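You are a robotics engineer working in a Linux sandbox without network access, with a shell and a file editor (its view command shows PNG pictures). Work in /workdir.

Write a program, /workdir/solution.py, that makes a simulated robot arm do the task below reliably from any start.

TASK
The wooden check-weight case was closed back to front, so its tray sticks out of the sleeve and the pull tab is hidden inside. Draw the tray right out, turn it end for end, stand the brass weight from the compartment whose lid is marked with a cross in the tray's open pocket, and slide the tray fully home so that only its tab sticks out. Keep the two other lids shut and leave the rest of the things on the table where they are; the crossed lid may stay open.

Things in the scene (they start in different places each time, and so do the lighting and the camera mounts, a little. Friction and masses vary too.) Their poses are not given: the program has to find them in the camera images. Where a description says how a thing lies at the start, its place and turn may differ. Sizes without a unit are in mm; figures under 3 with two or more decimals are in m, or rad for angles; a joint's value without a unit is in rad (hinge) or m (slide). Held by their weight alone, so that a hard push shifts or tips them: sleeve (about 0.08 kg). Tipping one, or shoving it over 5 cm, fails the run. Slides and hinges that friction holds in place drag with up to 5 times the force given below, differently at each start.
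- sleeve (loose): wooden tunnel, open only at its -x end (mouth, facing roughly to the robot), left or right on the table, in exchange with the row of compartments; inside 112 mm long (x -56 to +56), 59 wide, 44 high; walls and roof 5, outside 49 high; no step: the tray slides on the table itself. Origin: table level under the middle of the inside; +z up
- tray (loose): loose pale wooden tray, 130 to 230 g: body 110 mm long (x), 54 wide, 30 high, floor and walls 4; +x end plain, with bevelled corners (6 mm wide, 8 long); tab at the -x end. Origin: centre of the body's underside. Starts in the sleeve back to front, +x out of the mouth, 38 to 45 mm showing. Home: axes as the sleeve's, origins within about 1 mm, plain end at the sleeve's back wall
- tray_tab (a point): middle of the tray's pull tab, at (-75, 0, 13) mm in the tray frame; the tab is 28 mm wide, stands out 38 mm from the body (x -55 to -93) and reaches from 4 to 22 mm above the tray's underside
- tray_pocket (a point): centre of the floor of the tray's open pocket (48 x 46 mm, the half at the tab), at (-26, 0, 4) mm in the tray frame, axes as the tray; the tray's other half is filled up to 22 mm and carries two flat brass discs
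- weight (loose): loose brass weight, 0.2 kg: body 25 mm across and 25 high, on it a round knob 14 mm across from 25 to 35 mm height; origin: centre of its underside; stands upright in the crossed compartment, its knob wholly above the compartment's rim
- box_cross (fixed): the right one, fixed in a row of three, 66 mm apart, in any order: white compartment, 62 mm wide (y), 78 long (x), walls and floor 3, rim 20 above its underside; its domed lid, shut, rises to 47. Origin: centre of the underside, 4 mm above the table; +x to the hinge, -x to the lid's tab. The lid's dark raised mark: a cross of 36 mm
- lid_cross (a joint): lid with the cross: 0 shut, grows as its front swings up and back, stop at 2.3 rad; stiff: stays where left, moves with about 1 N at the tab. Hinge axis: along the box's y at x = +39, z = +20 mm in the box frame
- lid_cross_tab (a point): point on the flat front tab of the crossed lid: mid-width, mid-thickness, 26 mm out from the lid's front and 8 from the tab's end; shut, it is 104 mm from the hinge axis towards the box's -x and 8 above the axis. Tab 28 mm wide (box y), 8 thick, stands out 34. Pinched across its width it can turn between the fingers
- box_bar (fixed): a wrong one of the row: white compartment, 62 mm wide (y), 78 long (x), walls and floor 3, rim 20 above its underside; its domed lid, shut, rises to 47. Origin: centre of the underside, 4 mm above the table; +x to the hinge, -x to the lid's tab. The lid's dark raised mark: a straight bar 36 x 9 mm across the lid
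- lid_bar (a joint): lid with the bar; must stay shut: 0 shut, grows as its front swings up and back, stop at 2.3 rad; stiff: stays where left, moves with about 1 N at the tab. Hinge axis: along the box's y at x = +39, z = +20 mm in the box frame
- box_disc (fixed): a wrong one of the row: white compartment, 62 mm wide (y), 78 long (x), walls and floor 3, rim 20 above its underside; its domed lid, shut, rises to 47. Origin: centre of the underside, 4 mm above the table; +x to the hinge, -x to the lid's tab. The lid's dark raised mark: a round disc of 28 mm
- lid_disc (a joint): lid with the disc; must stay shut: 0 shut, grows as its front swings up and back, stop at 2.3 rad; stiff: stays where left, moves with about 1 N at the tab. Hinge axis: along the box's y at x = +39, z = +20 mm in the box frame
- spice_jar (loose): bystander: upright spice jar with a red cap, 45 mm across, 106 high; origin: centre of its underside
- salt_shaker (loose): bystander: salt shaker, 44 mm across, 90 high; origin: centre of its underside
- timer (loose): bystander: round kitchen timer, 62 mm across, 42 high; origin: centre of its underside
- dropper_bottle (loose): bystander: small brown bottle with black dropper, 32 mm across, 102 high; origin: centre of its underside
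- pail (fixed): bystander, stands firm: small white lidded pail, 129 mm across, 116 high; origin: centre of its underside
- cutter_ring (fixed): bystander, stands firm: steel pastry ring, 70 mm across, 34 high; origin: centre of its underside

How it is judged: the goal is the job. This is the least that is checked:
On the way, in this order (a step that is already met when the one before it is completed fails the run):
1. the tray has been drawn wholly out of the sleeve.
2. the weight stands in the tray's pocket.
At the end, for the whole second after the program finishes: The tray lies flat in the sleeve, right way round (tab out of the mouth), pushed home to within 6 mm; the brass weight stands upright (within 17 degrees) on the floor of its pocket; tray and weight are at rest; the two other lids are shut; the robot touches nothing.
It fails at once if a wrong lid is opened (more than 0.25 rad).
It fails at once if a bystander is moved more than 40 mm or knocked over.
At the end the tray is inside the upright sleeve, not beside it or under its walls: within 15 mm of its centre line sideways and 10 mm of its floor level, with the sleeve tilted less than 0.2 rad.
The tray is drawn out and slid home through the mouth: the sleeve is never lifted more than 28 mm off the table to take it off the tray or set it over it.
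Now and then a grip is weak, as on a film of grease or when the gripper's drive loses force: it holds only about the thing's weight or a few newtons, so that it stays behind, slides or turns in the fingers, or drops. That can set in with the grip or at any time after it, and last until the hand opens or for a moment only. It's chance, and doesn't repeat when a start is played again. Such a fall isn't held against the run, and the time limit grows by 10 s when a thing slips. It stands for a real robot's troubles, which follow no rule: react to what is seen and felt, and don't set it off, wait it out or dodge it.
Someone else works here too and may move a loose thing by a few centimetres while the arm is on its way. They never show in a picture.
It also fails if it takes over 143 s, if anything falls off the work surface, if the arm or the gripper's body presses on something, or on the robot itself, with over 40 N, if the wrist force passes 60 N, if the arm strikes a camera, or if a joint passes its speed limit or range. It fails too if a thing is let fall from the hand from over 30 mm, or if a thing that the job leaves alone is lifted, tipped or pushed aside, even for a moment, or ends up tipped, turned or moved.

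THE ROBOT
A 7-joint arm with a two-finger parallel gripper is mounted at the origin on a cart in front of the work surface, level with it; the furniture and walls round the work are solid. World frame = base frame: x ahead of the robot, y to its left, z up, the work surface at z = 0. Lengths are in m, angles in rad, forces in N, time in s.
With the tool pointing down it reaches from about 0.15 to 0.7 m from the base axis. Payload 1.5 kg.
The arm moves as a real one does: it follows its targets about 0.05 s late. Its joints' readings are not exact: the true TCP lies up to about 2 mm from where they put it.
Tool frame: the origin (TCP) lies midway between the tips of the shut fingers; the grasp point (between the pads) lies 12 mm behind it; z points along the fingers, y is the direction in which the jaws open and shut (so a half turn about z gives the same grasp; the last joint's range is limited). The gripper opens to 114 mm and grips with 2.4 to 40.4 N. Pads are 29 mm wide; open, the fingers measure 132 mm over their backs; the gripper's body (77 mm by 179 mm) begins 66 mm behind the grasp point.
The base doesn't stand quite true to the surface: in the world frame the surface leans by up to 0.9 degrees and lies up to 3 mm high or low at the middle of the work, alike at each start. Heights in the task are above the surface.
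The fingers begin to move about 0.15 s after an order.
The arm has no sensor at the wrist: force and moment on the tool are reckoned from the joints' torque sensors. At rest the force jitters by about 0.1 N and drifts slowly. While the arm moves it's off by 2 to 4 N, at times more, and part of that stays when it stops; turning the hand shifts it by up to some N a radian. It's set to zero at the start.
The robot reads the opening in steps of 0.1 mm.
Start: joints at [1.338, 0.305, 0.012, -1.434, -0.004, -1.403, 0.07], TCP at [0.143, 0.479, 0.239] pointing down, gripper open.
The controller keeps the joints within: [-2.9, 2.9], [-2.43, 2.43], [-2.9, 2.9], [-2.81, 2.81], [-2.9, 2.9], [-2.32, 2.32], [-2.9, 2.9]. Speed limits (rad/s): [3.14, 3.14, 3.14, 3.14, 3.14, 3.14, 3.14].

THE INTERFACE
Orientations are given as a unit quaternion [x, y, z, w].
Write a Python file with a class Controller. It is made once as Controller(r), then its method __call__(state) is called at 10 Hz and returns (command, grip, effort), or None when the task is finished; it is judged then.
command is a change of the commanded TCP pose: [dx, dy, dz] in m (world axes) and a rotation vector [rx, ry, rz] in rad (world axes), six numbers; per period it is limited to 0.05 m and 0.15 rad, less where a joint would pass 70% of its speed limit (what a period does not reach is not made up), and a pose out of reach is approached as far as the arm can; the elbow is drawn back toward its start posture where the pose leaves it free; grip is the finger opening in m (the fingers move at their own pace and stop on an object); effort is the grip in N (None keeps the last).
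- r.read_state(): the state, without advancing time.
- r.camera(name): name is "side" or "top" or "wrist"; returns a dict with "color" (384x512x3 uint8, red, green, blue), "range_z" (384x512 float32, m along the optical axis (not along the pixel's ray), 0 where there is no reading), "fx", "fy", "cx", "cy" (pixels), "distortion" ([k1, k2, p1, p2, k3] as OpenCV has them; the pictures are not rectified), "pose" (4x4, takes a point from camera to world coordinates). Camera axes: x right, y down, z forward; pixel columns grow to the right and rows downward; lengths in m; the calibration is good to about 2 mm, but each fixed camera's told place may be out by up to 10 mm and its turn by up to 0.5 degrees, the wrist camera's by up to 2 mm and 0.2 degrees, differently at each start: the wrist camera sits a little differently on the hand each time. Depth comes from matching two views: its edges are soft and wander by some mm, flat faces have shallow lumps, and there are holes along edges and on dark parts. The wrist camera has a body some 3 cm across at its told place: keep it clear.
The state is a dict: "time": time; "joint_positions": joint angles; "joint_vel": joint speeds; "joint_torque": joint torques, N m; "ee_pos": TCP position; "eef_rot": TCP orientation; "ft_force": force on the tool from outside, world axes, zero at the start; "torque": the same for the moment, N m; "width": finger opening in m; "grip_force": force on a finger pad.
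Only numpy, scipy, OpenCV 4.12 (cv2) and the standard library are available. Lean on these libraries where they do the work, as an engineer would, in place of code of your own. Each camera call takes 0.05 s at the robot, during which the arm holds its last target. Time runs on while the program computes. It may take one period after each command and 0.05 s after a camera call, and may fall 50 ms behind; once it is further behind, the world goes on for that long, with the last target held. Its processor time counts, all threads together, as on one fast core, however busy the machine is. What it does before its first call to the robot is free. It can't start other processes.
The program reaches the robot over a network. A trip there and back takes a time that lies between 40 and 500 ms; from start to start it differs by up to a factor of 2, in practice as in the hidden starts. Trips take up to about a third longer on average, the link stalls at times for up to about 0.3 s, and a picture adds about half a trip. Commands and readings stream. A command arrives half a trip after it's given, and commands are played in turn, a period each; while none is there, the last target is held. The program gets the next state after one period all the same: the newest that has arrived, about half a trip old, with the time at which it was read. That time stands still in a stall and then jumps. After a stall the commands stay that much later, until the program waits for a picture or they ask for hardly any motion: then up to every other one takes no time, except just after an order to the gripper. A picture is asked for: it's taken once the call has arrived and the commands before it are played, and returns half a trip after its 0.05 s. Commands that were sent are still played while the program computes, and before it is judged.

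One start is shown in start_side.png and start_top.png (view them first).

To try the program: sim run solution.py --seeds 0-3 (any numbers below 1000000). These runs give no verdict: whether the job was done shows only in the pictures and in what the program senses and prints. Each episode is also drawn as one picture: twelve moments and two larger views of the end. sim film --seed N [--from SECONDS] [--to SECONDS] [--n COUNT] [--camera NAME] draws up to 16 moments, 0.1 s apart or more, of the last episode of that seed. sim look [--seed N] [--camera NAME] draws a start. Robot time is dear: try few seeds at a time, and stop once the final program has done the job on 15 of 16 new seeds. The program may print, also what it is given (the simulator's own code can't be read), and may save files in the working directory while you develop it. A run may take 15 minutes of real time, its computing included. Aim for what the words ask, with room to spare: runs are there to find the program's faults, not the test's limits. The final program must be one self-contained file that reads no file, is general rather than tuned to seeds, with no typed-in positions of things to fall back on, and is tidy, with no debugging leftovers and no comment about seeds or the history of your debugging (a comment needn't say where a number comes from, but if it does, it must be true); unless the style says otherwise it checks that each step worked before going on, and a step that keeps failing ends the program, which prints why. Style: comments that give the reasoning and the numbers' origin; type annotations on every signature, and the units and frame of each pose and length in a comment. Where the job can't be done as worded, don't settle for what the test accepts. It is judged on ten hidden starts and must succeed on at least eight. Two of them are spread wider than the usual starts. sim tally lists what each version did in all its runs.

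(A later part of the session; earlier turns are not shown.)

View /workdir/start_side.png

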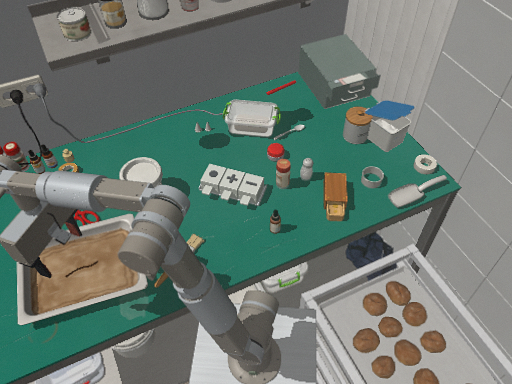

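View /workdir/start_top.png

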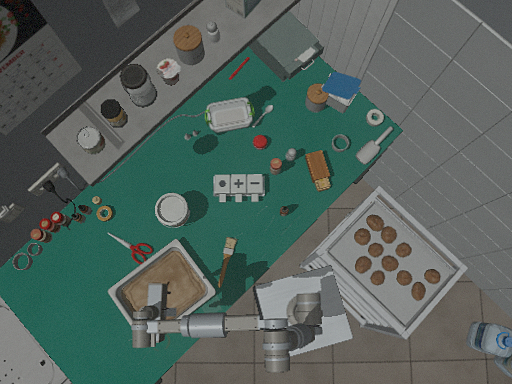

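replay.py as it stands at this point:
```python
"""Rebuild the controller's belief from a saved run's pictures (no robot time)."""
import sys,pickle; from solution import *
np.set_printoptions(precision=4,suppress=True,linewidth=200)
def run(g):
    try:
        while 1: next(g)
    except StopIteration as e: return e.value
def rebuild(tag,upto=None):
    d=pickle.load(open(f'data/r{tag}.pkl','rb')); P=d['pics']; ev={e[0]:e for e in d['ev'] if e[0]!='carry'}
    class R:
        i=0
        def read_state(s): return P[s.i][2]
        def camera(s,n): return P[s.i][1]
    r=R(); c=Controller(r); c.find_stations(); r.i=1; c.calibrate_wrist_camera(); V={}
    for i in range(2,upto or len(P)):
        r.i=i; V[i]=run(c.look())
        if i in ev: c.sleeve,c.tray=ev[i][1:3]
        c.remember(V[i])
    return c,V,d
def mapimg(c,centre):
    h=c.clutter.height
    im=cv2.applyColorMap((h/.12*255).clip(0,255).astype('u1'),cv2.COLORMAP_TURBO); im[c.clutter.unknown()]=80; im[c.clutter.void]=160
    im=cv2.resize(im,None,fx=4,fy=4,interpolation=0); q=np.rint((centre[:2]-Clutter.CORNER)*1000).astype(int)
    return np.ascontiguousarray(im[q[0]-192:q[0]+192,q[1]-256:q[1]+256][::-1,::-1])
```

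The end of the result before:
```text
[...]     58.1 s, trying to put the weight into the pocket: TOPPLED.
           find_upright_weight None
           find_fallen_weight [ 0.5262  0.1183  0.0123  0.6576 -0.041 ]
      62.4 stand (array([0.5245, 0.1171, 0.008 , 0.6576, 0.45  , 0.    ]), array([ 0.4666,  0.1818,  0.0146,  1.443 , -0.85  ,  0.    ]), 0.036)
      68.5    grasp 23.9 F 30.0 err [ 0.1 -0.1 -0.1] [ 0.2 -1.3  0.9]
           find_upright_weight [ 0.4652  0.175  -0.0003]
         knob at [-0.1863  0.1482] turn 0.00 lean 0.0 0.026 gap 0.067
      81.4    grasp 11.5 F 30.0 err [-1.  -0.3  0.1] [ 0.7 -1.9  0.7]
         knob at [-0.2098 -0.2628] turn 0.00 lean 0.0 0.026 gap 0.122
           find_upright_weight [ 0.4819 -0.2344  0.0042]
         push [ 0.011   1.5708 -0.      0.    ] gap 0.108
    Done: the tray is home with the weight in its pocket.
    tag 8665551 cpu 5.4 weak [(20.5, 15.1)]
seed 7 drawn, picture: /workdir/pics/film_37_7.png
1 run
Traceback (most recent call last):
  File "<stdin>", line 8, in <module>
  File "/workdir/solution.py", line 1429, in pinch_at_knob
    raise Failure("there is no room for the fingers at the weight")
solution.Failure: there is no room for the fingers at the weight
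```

```bash
cd /workdir; wc solution.py; python3 - <<'E'
from replay import *
c,V,d=rebuild('7852030'); v=V[max(V)]; w=v.find_upright_weight(); print(w)
t=c.clutter.tops(.085)[1]; k=np.linalg.norm(t[:,:2]-w[:2],axis=1).argsort()[:2]; print(t[k]-[*w[:2],0])
for l in (0,.2,-.2,.35,-.35): print(l,[round(c.clutter.body_gap([hand_pose(w,.027,y,l)]),3) for y in np.arange(-3,5)*np.pi/8])
c,V,d=rebuild('7824425'); v=V[max(V)]; f=v.find_fallen_weight(c.case_pixels(v)); 
for lean in (-.72,-.45,-.22,0,.22,.45): print(lean,[round(c.clutter.body_gap([hand_pose(f,.008,f[3]-np.pi,-lean,r)]),3) for r in (-.3,-.15,0,.15,.3)],np.linalg.norm(wrist(hand_pose(f,.15,f[3]-np.pi,-lean))))
E
```

```bash
cd /workdir; sed -n 1,560p solution.py
```

```bash
cd /workdir; sed -n 560,1000p solution.py
```

```bash
cd /workdir; sed -n 1000,1520p solution.py
```

```text
 1506 10362 82062 solution.py
[ 0.4885 -0.0292 -0.0004]
[[-0.0025  0.0072  0.1075]
 [-0.0065  0.0072  0.1083]]
0 [np.float64(-0.004), np.float64(-0.004), np.float64(-0.004), np.float64(-0.004), np.float64(-0.004), np.float64(-0.004), np.float64(-0.004), np.float64(-0.004)]
0.2 [np.float64(-0.0), np.float64(0.0), np.float64(-0.001), np.float64(-0.003), np.float64(-0.006), np.float64(-0.009), np.float64(-0.011), np.float64(-0.011)]
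-0.2 [np.float64(-0.011), np.float64(-0.011), np.float64(-0.011), np.float64(-0.009), np.float64(-0.006), np.float64(-0.004), np.float64(-0.002), np.float64(-0.001)]
0.35 [np.float64(0.005), np.float64(0.005), np.float64(0.003), np.float64(-0.0), np.float64(-0.005), np.float64(-0.01), np.float64(-0.014), np.float64(-0.016)]
-0.35 [np.float64(-0.016), np.float64(-0.016), np.float64(-0.015), np.float64(-0.01), np.float64(-0.005), np.float64(-0.008), np.float64(-0.004), np.float64(0.003)]
-0.72 [np.float64(-0.009), np.float64(-0.006), np.float64(-0.001), np.float64(-0.01), np.float64(-0.012)] 0.8419936476504143
-0.45 [np.float64(0.001), np.float64(0.001), np.float64(-0.004), np.float64(-0.016), np.float64(-0.026)] 0.7861185446699271
-0.22 [np.float64(-0.02), np.float64(-0.02), np.float64(-0.019), np.float64(-0.019), np.float64(-0.029)] 0.7296473617553613
0 [np.float64(-0.038), np.float64(-0.032), np.float64(-0.023), np.float64(-0.019), np.float64(-0.03)] 0.6692675264312128
0.22 [np.float64(-0.038), np.float64(-0.035), np.float64(-0.027), np.float64(-0.018), np.float64(-0.016)] 0.6041953523457168
0.45 [np.float64(-0.033), np.float64(-0.03), np.float64(-0.028), np.float64(-0.019), np.float64(-0.007)] 0.5333490521801263
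```

```text
"""Turn the check-weight tray end for end, load the brass weight and slide the tray home.

Order of work: hook the tray half out, take it by its filled block, draw it out and turn it,
enter it into the sleeve, open the crossed lid, move the weight, push the tray home. Each step
starts from a fresh wrist picture and is judged by the next one, so a slip or a moved thing
just leads to that step being chosen again.

Tall bystanders can stand nearer to the tray's lane than the gripper's body is wide, so the
tray is handled with the jaws along its length: the body's long side then lies in the lane.

Units are m, rad, N and s throughout. Frames:
  world   the robot's base frame.
  table   the world frame levelled, so that the work surface is z = 0. It is the frame of every
          pose and point unless a comment says otherwise.
  planar pose   [x, y, yaw] of a thing that stands on the table.
  carried pose  [x, y, yaw, lift, pitch] of the tray in the hand; positive pitch dips its nose.
  hand pose     [x, y, z, yaw, pitch, roll] of the TCP; zero pitch and roll point straight down.
                The yaw is not wrapped, as it also says how far the last joint is wound.
"""
from __future__ import annotations

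import itertools
from dataclasses import dataclass
from typing import Any, Callable, Generator

import cv2
import numpy as np
from scipy import fft
from scipy.optimize import least_squares
from scipy.spatial.transform import Rotation

Array = np.ndarray
Steps = Generator[Array, None, Any]  # yields one six-number command per period

PERIOD = 0.1

# Gripper, tool frame. From the task's description.
FINGER = 0.009  # thickness: (132 - 114) / 2 mm
PAD_HALF = 0.0145
GRASP_DEPTH = 0.012  # grasp point behind the TCP
BODY_HALF = np.array([0.0385, 0.0895])
BODY_START = 0.078  # body behind the TCP: 66 + 12 mm
CAMERA, CAMERA_RADIUS = np.array([0.074, 0.0, -0.164]), 0.02  # its told place; body some 30 mm across
# Landmarks on the fingers, tool frame, measured in wrist pictures.
FINGER_SIDE_X = 0.014  # the side that faces the camera
PAD_ROOT_Z = -0.0494  # the step where a pad ends

# Arm, world frame. Fitted to logged joint angles and TCP poses.
SHOULDER = np.array([0.0, 0.0, 0.202])
WRIST_TO_TCP = 0.319
MAX_STRETCH = 0.76  # shoulder to wrist; the links add up to 0.81, where the elbow would race
MAX_WIND = 2.6  # of the last joint, whose range is 2.9

# Sleeve, tray, row and weight, each in its own frame. From the task's description.
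MOUTH_X = -0.056
SLEEVE_BOX = (MOUTH_X, 0.061, -0.0345, 0.0345)  # x from, x to, y from, y to
NOSE_X, TAB_X, TAIL_X = 0.055, -0.075, -0.093  # the tray's plain end, its tab's middle and end
TRAY_BOX = (TAIL_X, NOSE_X, -0.027, 0.027)
POCKET_BOX = (-0.051, -0.001, -0.023, 0.023)  # its ends as measured between the fingers
POCKET_XY, POCKET_FLOOR = np.array([-0.026, 0.0]), 0.004
HOME_X = 0.001  # tray origin in the sleeve frame, nose at the back wall
BOX_YS = (-0.066, 0.0, 0.066)
BOX_FLOOR, LID_TOP = 0.007, 0.051
HINGE_XZ = np.array([0.039, 0.024])
TAB_RADIUS, TAB_RISE = 0.104, 0.008  # the lid's tab point, along and above the lid from the hinge
LID_OPEN = 2.05  # short of the stop at 2.3, and well clear of the hand at the weight
WEIGHT_WIDTH, WEIGHT_SHOULDER, WEIGHT_TOP, KNOB_WIDTH = 0.025, 0.025, 0.035, 0.014
KNOB_GRIPPED = 0.012  # the opening read with the round knob sunk into the pads

HOVER = 0.125  # TCP height for close looks: above the tallest bystander (116 mm)
TRAVEL = 0.15  # TCP height between stations: HOVER plus the 25 mm that the weight hangs lower
FAST, BRISK, CAREFUL = 0.35, 0.15, 0.07  # m/s: in the open, near things, in contact
BUMP_FORCE = 30.0  # half the wrist's limit; opening the lid reads up to 20 N
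ATTEMPTS = 4


class Failure(Exception):
    """The job cannot be finished; the message says why."""


class Mishap(Exception):
    """A bump or a lost grip has cut a step short; the step may be tried again."""


# ---------------------------------------------------------------------------- geometry

def wrap(angle: float) -> float:
    """The same angle within +-pi."""
    return (angle + np.pi) % (2 * np.pi) - np.pi


def to_table(pose: Array, xy: Array) -> Array:
    """Points (..., 2) given in the frame of a planar pose (..., 3), in the table frame."""
    xy = np.asarray(xy)
    c, s = np.cos(pose[..., 2]), np.sin(pose[..., 2])
    return np.stack([pose[..., 0] + c * xy[..., 0] - s * xy[..., 1],
                     pose[..., 1] + s * xy[..., 0] + c * xy[..., 1]], -1)


def to_local(pose: Array, xy: Array) -> Array:
    """Table-frame points (..., 2 or more), in the frame of a planar pose."""
    return to_table(np.array([0.0, 0.0, -pose[2]]), xy[..., :2] - pose[:2])


def compose(frame: Array, x: float, y: float, yaw: float) -> Array:
    """The planar pose that is (x, y, yaw) in the given frame."""
    return np.r_[to_table(frame, (x, y)), frame[2] + yaw]


def relative(frame: Array, pose: Array) -> Array:
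    """A planar pose in the given frame."""
    return np.r_[to_local(frame, pose), wrap(pose[2] - frame[2])]


def box_distance(xy: Array, box: tuple[float, ...]) -> Array:
    """Distance of points from an upright rectangle in the same frame; 0 inside."""
    x, y = xy[..., 0], xy[..., 1]
    return np.hypot(x - np.clip(x, box[0], box[1]), y - np.clip(y, box[2], box[3]))


def signed_distance(beyond: Array) -> Array:
    """Distance from a solid, negative inside, given how far (n, k) points lie beyond its faces."""
    return np.linalg.norm(np.maximum(beyond, 0), axis=1) + np.minimum(beyond.max(1), 0)


def corners(box: tuple[float, ...]) -> Array:
    """A rectangle's corners, counter-clockwise; the last edge is its -x side."""
    return np.array([[box[0], box[2]], [box[1], box[2]], [box[1], box[3]], [box[0], box[3]]])


def outline(polygon: Array, spacing: float, closed: bool = True) -> tuple[Array, Array]:
    """Points along a counter-clockwise polygon and their outward normals."""
    points, normals = [], []
    for a, b in list(zip(polygon, np.roll(polygon, -1, 0)))[:None if closed else -1]:
        length = np.linalg.norm(b - a)
        count = max(int(length / spacing), 1)
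        points.append(a + np.outer((np.arange(count) + 0.5) / count, b - a))
        normals.append(np.tile([b[1] - a[1], a[0] - b[0]], (count, 1)) / length)
    return np.vstack(points), np.vstack(normals)


def hand_pose(xy: Array, z: float, yaw: float, pitch: float = 0.0, roll: float = 0.0) -> Array:
    return np.array([xy[0], xy[1], z, yaw, pitch, roll])


def at_height(pose: Array, z: float) -> Array:
    """The same hand pose at another TCP height."""
    return hand_pose(pose, z, *pose[3:])


def attitude(pose: Array) -> Rotation:
    """Tool to table rotation of a hand pose."""
    return Rotation.from_euler("ZYX", pose[3:] + [0.0, 0.0, np.pi])


def wind(pose: Array) -> Array:
    """About the last joint's angle at hand poses (..., 6): 0 with tool x pointing outward."""
    return np.arctan2(pose[..., 1], pose[..., 0]) - pose[..., 3]


def about_grasp_point(pose: Array) -> Array:
    """The hand pose that puts the grasp point where the given pose has its TCP."""
    return np.r_[pose[:3] + attitude(pose).apply([0.0, 0.0, GRASP_DEPTH]), pose[3:]]


def wrist(pose: Array) -> Array:
    """The wrist's centre at a hand pose, measured from the shoulder."""
    return pose[:3] - attitude(pose).apply([0.0, 0.0, WRIST_TO_TCP]) - SHOULDER


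def within_reach(pose: Array) -> Array:
    """A hand pose with tool x outward, its fingers leant outward as far as the reach needs."""
    pose = pose.copy()
    while pose[4] > -0.8 and np.linalg.norm(wrist(pose)) > MAX_STRETCH:
        pose[4] -= 0.02
    return pose


# ---------------------------------------------------------------------------- seeing

@dataclass(frozen=True)
class Prism:
    """An upright part of a thing, in the thing's frame."""
    polygon: Array  # counter-clockwise
    bottom: float
    top: float
    closed: bool = True  # False: the last edge gives no outline against the table


@dataclass(frozen=True)
class Shape:
    """How a thing looks from above."""
    solids: tuple[Array, ...]  # polygons whose tops lie within the band of heights
    hollows: tuple[Array, ...]
    band: tuple[float, float]
    warmth: tuple[float, float]  # range of red over blue: wood is warm, white is not
    least_area: float  # m2 of it that must be in view
    prisms: tuple[Prism, ...]  # the parts whose outlines fix the pose finely


TRAY_BODY = np.array([[-55, -27], [47, -27], [55, -21], [55, 21], [47, 27], [-55, 27]]) / 1000
TRAY_TAB = np.roll(corners((TAIL_X, -0.055, -0.014, 0.014)), -2, 0)
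LID_TABS = tuple(np.roll(corners((-0.073, -0.039, y - 0.014, y + 0.014)), -2, 0) for y in BOX_YS)
SLEEVE = Shape((corners(SLEEVE_BOX),), (), (0.038, 0.062), (1.3, np.inf), 35e-4,
               (Prism(corners(SLEEVE_BOX), 0.0, 0.049, False),))
TRAY = Shape((TRAY_BODY, TRAY_TAB), (corners(POCKET_BOX),), (0.018, 0.035), (1.1, np.inf), 4e-4,
             (Prism(TRAY_BODY, 0.0, 0.030), Prism(TRAY_TAB, 0.004, 0.022, False)))
ROW = Shape((corners((-0.039, 0.039, -0.097, 0.097)),) + LID_TABS, (), (0.026, 0.064), (0.0, 1.3), 100e-4,
            tuple(Prism(tab, 0.028, 0.036, False) for tab in LID_TABS))

# The lids' marks, lid frame: cross, bar, disc.
MARKS = (
    np.array([[18, -4.5], [18, 4.5], [4.5, 4.5], [4.5, 18], [-4.5, 18], [-4.5, 4.5], [-18, 4.5],
              [-18, -4.5], [-4.5, -4.5], [-4.5, -18], [4.5, -18], [4.5, -4.5]]) / 1000,
    corners((-0.0045, 0.0045, -0.018, 0.018)),
    0.014 * np.array([[np.cos(a), np.sin(a)] for a in np.arange(24) * np.pi / 12]),
)


class Lens:
    """One camera's intrinsics, with the ray (x, y, 1) of every pixel in the camera frame."""

    def __init__(self, picture: dict) -> None:
        self.matrix = np.array([[picture["fx"], 0, picture["cx"]],
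                                [0, picture["fy"], picture["cy"]], [0, 0, 1]])
        self.distortion = np.asarray(picture["distortion"], float)
        rows, columns = picture["range_z"].shape
        pixels = np.dstack(np.meshgrid(np.arange(columns), np.arange(rows)))
        self.rays = self.ray(pixels).astype(np.float32)

    def ray(self, pixels: Array) -> Array:
        flat = cv2.undistortPoints(pixels.reshape(-1, 1, 2).astype(float), self.matrix,
                                   self.distortion).reshape(pixels.shape)
        return np.concatenate([flat, np.ones_like(flat[..., :1])], -1)

    def points(self, picture: dict, pose: Array) -> Array:
        """Every pixel's point, in the frame in which the camera has the given 4x4 pose."""
        return cv2.transform(self.rays * picture["range_z"][..., None], pose[:3])


def sample(image: Array, pixels: Array, outside: float = 0.0) -> Array:
    """A one-channel image interpolated at pixels (..., 2)."""
    grid = pixels.reshape(1, -1, 2).astype(np.float32)
    return cv2.remap(np.asarray(image, np.float32), grid, None, cv2.INTER_LINEAR,
                     borderValue=outside).reshape(pixels.shape[:-1])


class View:
    """One picture as points in the table frame, which it fits afresh to the surface it sees."""

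    def __init__(self, picture: dict, lens: Lens, pose: Array, hidden: Array) -> None:
        """pose: 4x4, camera to world. hidden: pixels that show the hand or what it holds."""
        self.lens, self.hidden, self.range = lens, hidden, picture["range_z"]
        self.valid = (self.range > 0) & ~hidden
        world = lens.points(picture, pose)[::4, ::4][self.valid[::4, ::4]]
        self.table = self._fit_table(world)  # 4x4, table to world
        self.pose = np.linalg.inv(self.table) @ pose  # 4x4, camera to table
        self.points = lens.points(picture, self.pose)
        self.height = np.where(self.valid, self.points[..., 2], np.float32(np.nan))
        # Soft depth edges leave points in mid-air; they show as steps between neighbours.
        steps = cv2.morphologyEx(self.range, cv2.MORPH_GRADIENT, np.ones((3, 3)))
        self.firm = self.valid & (steps < 0.004 + 0.015 * self.range)

        red, green, blue = cv2.split(picture["color"].astype(np.float32))
        self.grey = (red + green + blue) / 3
        # The surface's red share hardly changes in shadow, and wood, brass and white all have
        # far more. The excess is linear in colour, so it places an edge within a pixel.
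        flat = np.abs(self.height) < 0.003
        self.excess = red - np.median(red[flat] / (green[flat] + 1)) * green
        self.tint = self.excess / (green + 10)
        self.warmth = red / (blue + 1)
        self.brass = (self.warmth > 1.06) & (green > 0.75 * red) & (green < 1.08 * red)

    @staticmethod
    def _fit_table(world: Array) -> Array:
        # 40 mm covers the surface's lean and offset and a fixed camera's error together.
        world = world[(np.abs(world[:, 2]) < 0.04) & (np.hypot(world[:, 0], world[:, 1]) < 0.9)]
        if len(world) < 300:
            raise Failure("the work surface is not in the picture")
        middle = world[:, :2].mean(0)
        terms = np.c_[world[:, :2] - middle, np.ones(len(world))]
        plane = np.array([0.0, 0.0, np.percentile(world[:, 2], 30)])
        for band in (0.01, 0.006, 0.004, 0.0025):
            near = np.abs(world[:, 2] - terms @ plane) < band
            plane = np.linalg.lstsq(terms[near], world[near, 2], rcond=None)[0]
        table = np.eye(4)
        table[:3, :3] = Rotation.from_rotvec([plane[1], -plane[0], 0.0]).as_matrix()
        table[:3, 3] = np.r_[middle, plane[2]] - table[:3, :3] @ np.r_[middle, 0.0]
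        return table

    def project(self, xy: Array, z: Array | float) -> tuple[Array, Array]:
        """Pixels (n, 2) and ranges (n) of table-frame points; pixel -99 if far out of view."""
        local = (np.c_[xy, np.broadcast_to(z, len(xy))] - self.pose[:3, 3]) @ self.pose[:3, :3]
        pixels = cv2.projectPoints(local, np.zeros(3), np.zeros(3), self.lens.matrix,
                                   self.lens.distortion)[0].reshape(-1, 2)
        pixels[np.hypot(local[:, 0], local[:, 1]) > local[:, 2]] = -99  # the lens model folds back
        return pixels, local[:, 2]

    def intersect(self, rays: Array, z: Array | float) -> Array:
        """Where camera-frame rays (n, 3) reach the height z, as table-frame (n, 2)."""
        rays = rays @ self.pose[:3, :3].T
        return self.pose[:2, 3] + rays[:, :2] * ((z - self.pose[2, 3]) / rays[:, 2])[:, None]

    def evidence(self, shape: Shape, sleeve: Array | None) -> tuple[Array, Array]:
        """Points (n, 2) that could be the shape's top, and points too low for it."""
        fits = ((self.height > shape.band[0]) & (self.height < shape.band[1]) & self.firm & (self.tint > 0.2)
                & (self.warmth > shape.warmth[0]) & (self.warmth < shape.warmth[1]))
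        thin = np.s_[::2, ::2] if self.pose[2, 3] < 0.4 else np.s_[:]  # still 2 mm apart or less
        hits, lows = (self.points[thin][mask[thin]][:, :2] for mask in
                      (fits, (self.height < 0.7 * shape.band[0]) & (self.height > -0.01)))
        beyond = self.lens.rays[thin][self.height[thin] < -0.01]  # sight lines past the table's edge
        lows = np.vstack([lows, self.intersect(beyond, 0.0)])
        if sleeve is not None:  # its walls are wood at the tray's height, yet no tray can be there
            hits = hits[box_distance(to_local(sleeve, hits), SLEEVE_BOX) > 0.003]
            lows = np.vstack([lows, to_table(sleeve, outline(corners(SLEEVE_BOX), 0.001, False)[0])])
        return hits, lows

    def find(self, shape: Shape, near: Array, radius: float, yaws: Array,
             sleeve: Array | None = None, fine: bool = True) -> Array | None:
        """Planar pose of the shape within `radius` of the point `near`, or None."""
        hits, lows = self.evidence(shape, sleeve)
        pose = match(shape, hits, lows, near, radius, yaws, 0.004)[0]
        if not fine:
            return pose
        pose, area, share = match(shape, hits, lows, pose[:2], 0.012,
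                                  pose[2] + np.linspace(-0.12, 0.12, 9), 0.002)
        if area < shape.least_area or share < 0.88:
            return None
        if np.linalg.norm(pose[:2] - near[:2]) < 0.003:  # no shift that the grid could tell
            pose[:2] = near[:2]
        for reach in (8.0, 5.0, 4.0):
            pose = self._fit_outline(shape, pose, reach)
        return pose

    def _fit_outline(self, shape: Shape, pose: Array, reach: float) -> Array:
        """Refine a pose on the colour edges against the table, sought within `reach` pixels.

        Depth edges wander by some mm; colour edges do not.
        """
        parts = [(*outline(p.polygon, 0.003, p.closed), p) for p in shape.prisms]
        local, normals = (np.vstack([part[i] for part in parts]) for i in (0, 1))
        bottom, top = np.vstack([np.tile([p.bottom, p.top], (len(xy), 1)) for xy, _, p in parts]).T
        # Of a face that the camera sees, the lower edge borders the table; else the upper one.
        z = np.where(((to_local(pose, self.pose[:3, 3]) - local) * normals).sum(1) > 0, bottom, top)
        pixels = self.project(to_table(pose, local), z)[0]
        outward = self.project(to_table(pose, local + 0.001 * normals), z)[0] - pixels
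        outward /= np.linalg.norm(outward, axis=1, keepdims=True) + 1e-9
        offsets = np.arange(-reach, reach + 0.1, 0.5)
        lines = pixels[:, None] + offsets[:, None] * outward[:, None]
        solid = sample(self.tint, lines) > 0.17
        count = solid.sum(1)
        good = ((np.diff(solid.astype(int)) <= 0).all(1) & (count > 3) & (count < len(offsets) - 3)
                & (sample(self.hidden, lines, 1.0).max(1) == 0)
                & ~(sample(self.height, lines[:, 0]) > top + 0.007))  # nothing stands in front
        if good.sum() < 10:
            return pose
        window = count[good, None] + np.arange(-4, 4)
        excess = np.take_along_axis(sample(self.excess, lines[good]), window, 1)
        covered = np.clip(excess / excess[:, :1], 0, 1).sum(1)
        edges = pixels[good] + (offsets[window[:, 0]] + 0.5 * covered - 0.25)[:, None] * outward[good]
        seen = self.intersect(self.lens.ray(edges), z[good])

        def misfit(trial: Array) -> Array:
            gaps = ((to_local(trial, seen) - local[good]) * normals[good]).sum(1)
            # A weak pull to the last estimate holds the directions that no edge fixes.
            return np.r_[gaps, (trial - pose) * [0.2, 0.2, 0.01]]

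        return least_squares(misfit, pose, loss="cauchy", f_scale=0.0005, x_scale=[1, 1, 20]).x

    def crossed_box(self, row: Array) -> Array | None:
        """Planar pose of the compartment with the cross, or None if the marks are unclear."""
        boxes = [compose(row, 0.0, y, 0.0) for y in BOX_YS]
        scores = np.zeros((3, 3))
        for (i, box), (j, mark) in itertools.product(enumerate(boxes), enumerate(MARKS)):
            # Contrast across the mark's outline, since shadows make plain darkness misleading.
            points, normals = outline(mark, 0.002)
            light, dark = (sample(self.grey, self.project(to_table(box, points + d * normals),
                                                          LID_TOP + 0.001)[0]) for d in (0.0025, -0.0025))
            scores[i, j] = np.mean(light > 1.35 * dark + 2)
        order = max(itertools.permutations(range(3)), key=lambda o: scores[o, range(3)].sum())
        clear = scores[order[0], 0] > max(0.7, np.delete(scores[:, 0], order[0]).max() + 0.1)
        return boxes[order[0]] if clear else None

    def lid_angle(self, box: Array) -> float | None:
        """The lid's joint angle, from its tab: the only thing that far from the hinge."""
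        points = self.points[self.height > 0.02]
        local = to_local(box, points)
        out, up = HINGE_XZ[0] - local[:, 0], points[:, 2] - HINGE_XZ[1]
        radius = np.hypot(out, up)
        angles = np.arctan2(up, out)
        tab = (np.abs(local[:, 1]) < 0.01) & (radius > 0.09) & (radius < 0.116) & (np.abs(angles - 1.2) < 1.3)
        if tab.sum() < 30:
            return None
        return max(float(np.median(angles[tab])) - TAB_RISE / TAB_RADIUS, 0.0)

    def blobs(self, mask: Array) -> list[Array]:
        """The points (n, 3) of each connected patch of a mask, specks aside."""
        mask = cv2.morphologyEx(mask.astype(np.uint8), cv2.MORPH_CLOSE, np.ones((3, 3)))
        count, labels, stats, _ = cv2.connectedComponentsWithStats(mask)
        return [self.points[(labels == i) & self.valid] for i in range(1, count)
                if 25 < stats[i, cv2.CC_STAT_AREA] < 4000]

    def find_upright_weight(self) -> Array | None:
        """Centre (x, y, z) of the upright weight's underside, or None.

        It shows as a 14 mm brass disc with a shoulder all round, 10 mm lower.
        """
        around = self.points[self.height > 0.015]
        # It may stand on the table, in the pocket, in its box, on the tray's block or on a roof.
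        for floor in (BOX_FLOOR, POCKET_FLOOR, 0.0, 0.022, 0.05):
            for knob in self.blobs(self.brass & (np.abs(self.height - floor - WEIGHT_TOP) < 0.003)):
                centre, top = knob[:, :2].mean(0), np.median(knob[:, 2])
                spread = 2 * np.sqrt(np.linalg.eigvalsh(np.cov(knob[:, :2].T)))  # a disc's radius
                if spread[0] < 0.0045 or spread[1] > 0.009:
                    continue
                ring = around[np.abs(np.linalg.norm(around[:, :2] - centre, axis=1) - 0.01) < 0.0015, 2]
                if len(ring) > 10 and abs(top - np.median(ring) - 0.01) < 0.004:
                    return np.r_[centre, top - WEIGHT_TOP]
        return None

    def find_fallen_weight(self, excluded: Array) -> Array | None:
        """[x, y, z, heading, elevation] of a toppled weight's body and of its knob's direction.

        `excluded` marks the pixels that show the case, whose wood is much like brass in colour.
        """
        for blob in self.blobs(self.brass & (self.warmth > 1.15) & self.firm & ~excluded
                               & (self.height > 0.011) & (self.height < 0.08)):
            if len(blob) < 120 or not 0.024 < np.ptp(blob[:, :2], axis=0).max() < 0.05:
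                continue
            blob = blob[::len(blob) // 250 + 1]
            middle = np.r_[blob[:, :2].mean(0), np.percentile(blob[:, 2], 95) - WEIGHT_WIDTH / 2]
            fit = min((least_squares(lambda pose: weight_surface(pose, blob)[0], np.r_[middle, heading, 0.0],
                                     loss="soft_l1", f_scale=0.001, x_scale=[1, 1, 1, 50, 50], max_nfev=20)
                       for heading in np.arange(6) * np.pi / 3), key=lambda result: result.cost)
            gaps, along = weight_surface(fit.x, blob)
            on = np.abs(gaps) < 0.002
            if on.mean() > 0.8 and np.ptp(along[on]) > 0.028 and abs(fit.x[4]) < 1.1 and fit.x[2] > 0.01:
                return fit.x
        return None


def weight_surface(pose: Array, points: Array) -> tuple[Array, Array]:
    """Signed distances of points (n, 3) from a toppled weight, and how far up its axis they are."""
    heading, elevation = pose[3:]
    axis = np.array([np.cos(heading) * np.cos(elevation), np.sin(heading) * np.cos(elevation), np.sin(elevation)])
    offsets = points - pose[:3]
    along, radial = offsets @ axis + WEIGHT_SHOULDER / 2, np.linalg.norm(np.cross(offsets, axis), axis=1)
    parts = [signed_distance(np.c_[radial - width / 2, np.abs(along - top / 2) - top / 2])
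             for width, top in ((WEIGHT_WIDTH, WEIGHT_SHOULDER), (KNOB_WIDTH, WEIGHT_TOP))]
    return np.minimum(*parts), along


def match(shape: Shape, hits: Array, lows: Array, near: Array, radius: float, yaws: Array,
          cell: float) -> tuple[Array, float, float]:
    """Correlate the shape's plan with the evidence on a grid of the given cell size.

    Returns the best planar pose, the area (m2) that supports it and that area's share of all
    that speaks for or against it. Hidden parts count neither for nor against.
    """
    half = int((np.linalg.norm(np.vstack(shape.solids), axis=1).max() + 0.01) / cell)
    span = int(radius / cell) + half
    size, places = (fft.next_fast_len(2 * span + 1, True),) * 2, 2 * (span - half) + 1
    layers = np.zeros((2, *size), np.float32)
    for layer, xy in zip(layers, (hits, lows)):
        index = np.rint((xy - near[:2]) / cell).astype(int)
        index = index[(np.abs(index[:, 0]) <= span) & (np.abs(index[:, 1]) <= span)] + span
        layer[index[:, 1], index[:, 0]] = 1
    layers[1] *= 1 - layers[0]
    spectrum, rim = fft.rfft2(layers), np.ones((2 * int(0.008 / cell) + 1,) * 2, np.uint8)
    best = (-np.inf,)
    for yaw in yaws:
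        plan = np.zeros((2 * half + 1,) * 2, np.uint8)
        for polygons, value in ((shape.solids, 1), (shape.hollows, 0)):
            for polygon in polygons:
                drawn = to_table(np.array([half, half, yaw]), polygon / cell)
                cv2.fillPoly(plan, [np.rint(drawn * 16).astype(np.int32)], value, shift=4)
        # Hits count for the shape under it and against it round it; lows under it count against.
        template = np.array([2.0 * plan - cv2.dilate(plan, rim), -1.0 * plan], np.float32)
        scores = fft.irfft2((spectrum * fft.rfft2(template, size).conj()).sum(0), size)
        _, score, _, corner = cv2.minMaxLoc(scores[:places, :places])
        if score > best[0]:
            best = (score, corner, yaw, plan)
    _, (column, row), yaw, plan = best
    core = cv2.erode(plan, np.ones((3, 3)))
    window = layers[:, row:row + len(plan), column:column + len(plan)]
    hit, low = (window * core).sum((1, 2))
    stray = (window[0] * (cv2.dilate(plan, rim) - cv2.dilate(plan, np.ones((5, 5))))).sum()
    pose = np.r_[near[:2] + (np.array([column, row]) + half - span) * cell, yaw]
    return pose, hit * cell ** 2, hit / max(hit + low + stray, 1)


class Clutter:
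    """Height map, table frame, of what the wrist camera has seen besides the sleeve and tray."""

    CELL = 0.004
    CORNER = np.array([-0.1, -0.8])
    SIZE = (275, 400)  # 1.1 by 1.6 m: all that the arm can reach over the table

    def __init__(self) -> None:
        self.height = np.zeros(self.SIZE, np.float32)
        self.seen = np.zeros(self.SIZE, bool)
        self.void = np.zeros(self.SIZE, bool)  # beyond the table's edge

    def index(self, xy: Array) -> tuple[Array, Array]:
        return tuple(np.clip((xy[..., i] - self.CORNER[i]) / self.CELL, 0, self.SIZE[i] - 1).astype(int)
                     for i in (0, 1))

    def tops(self, above: float) -> tuple[tuple[Array, Array], Array]:
        """Indices and top points (n, 3) of the cells higher than the given height."""
        cells = np.nonzero(self.height > above)
        return cells, np.c_[self.CORNER + (np.transpose(cells) + 0.5) * self.CELL, self.height[cells]]

    def absorb(self, view: View, skipped: list[tuple[Array, tuple[float, ...]]]) -> None:
        """Add a picture, less the skipped rectangles, each given with its planar pose."""
        # A thing is forgotten only where the camera now sees through it, so that a top cut off
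        # by the picture's border stays in the map.
        cells, tops = self.tops(0.0)
        if len(tops):
            highest = cv2.dilate(np.nan_to_num(view.height, nan=1.0), np.ones((3, 3)))
            seen = sample(highest, view.project(tops[:, :2], tops[:, 2])[0], 1.0)
            gone = seen < np.maximum(0.5 * tops[:, 2], tops[:, 2] - 0.015)
            self.height[cells[0][gone], cells[1][gone]] = 0
        self.seen[self.index(view.points[::2, ::2][view.height[::2, ::2] > -0.01])] = True
        # 5 mm is five times the depth noise. A soft edge trails off into low points that lie
        # where nothing is, so points next to much higher ones are left out.
        level = np.nan_to_num(view.height)
        raised = (level > 0.005) & (level > 0.5 * cv2.dilate(level, np.ones((11, 11))))
        points = view.points[view.firm & (cv2.morphologyEx(raised.astype(np.uint8), cv2.MORPH_OPEN, np.ones((2, 2))) > 0)]
        np.maximum.at(self.height, self.index(points), points[:, 2])
        cells, tops = self.tops(0.0)
        for pose, box in skipped:
            own = (box_distance(to_local(pose, tops), box) < 0.008) & (tops[:, 2] < 0.06)
            self.height[cells[0][own], cells[1][own]] = 0
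        beyond = self.index(view.intersect(view.lens.rays[view.height < -0.03], 0.0))
        self.void[beyond] = self.seen[beyond] = True

    def distance_from(self, cells: Array) -> Array:
        """Each cell's distance from the nearest of the marked cells."""
        return (cv2.distanceTransform((~cells).astype(np.uint8), cv2.DIST_L2, cv2.DIST_MASK_PRECISE) - 0.5) * self.CELL

    def unknown(self) -> Array:
        """Cells in patches that were not seen; thin seams along edges do not count."""
        return cv2.morphologyEx((~self.seen).astype(np.uint8), cv2.MORPH_OPEN, np.ones((5, 5))) > 0

    def body_gap(self, poses: list[Array], extra: Array | None = None) -> float:
        """Least distance of gripper body and camera from the clutter, and any extra points (n, 3)."""
        tops = self.tops(0.03)[1] if extra is None else np.vstack([self.tops(0.03)[1], extra])
        gap = 1.0
        for pose in poses:
            local = attitude(pose).inv().apply(tops - pose[:3])
            gap = signed_distance(np.c_[np.abs(local[:, :2]) - BODY_HALF, local[:, 2] + BODY_START]).min(initial=gap)
            gap = (np.linalg.norm(local - CAMERA, axis=1) - CAMERA_RADIUS).min(initial=gap)
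        return gap


# ---------------------------------------------------------------------------- planning

@dataclass(frozen=True)
class Grip:
    """A way to hold the tray, in the tray frame."""
```

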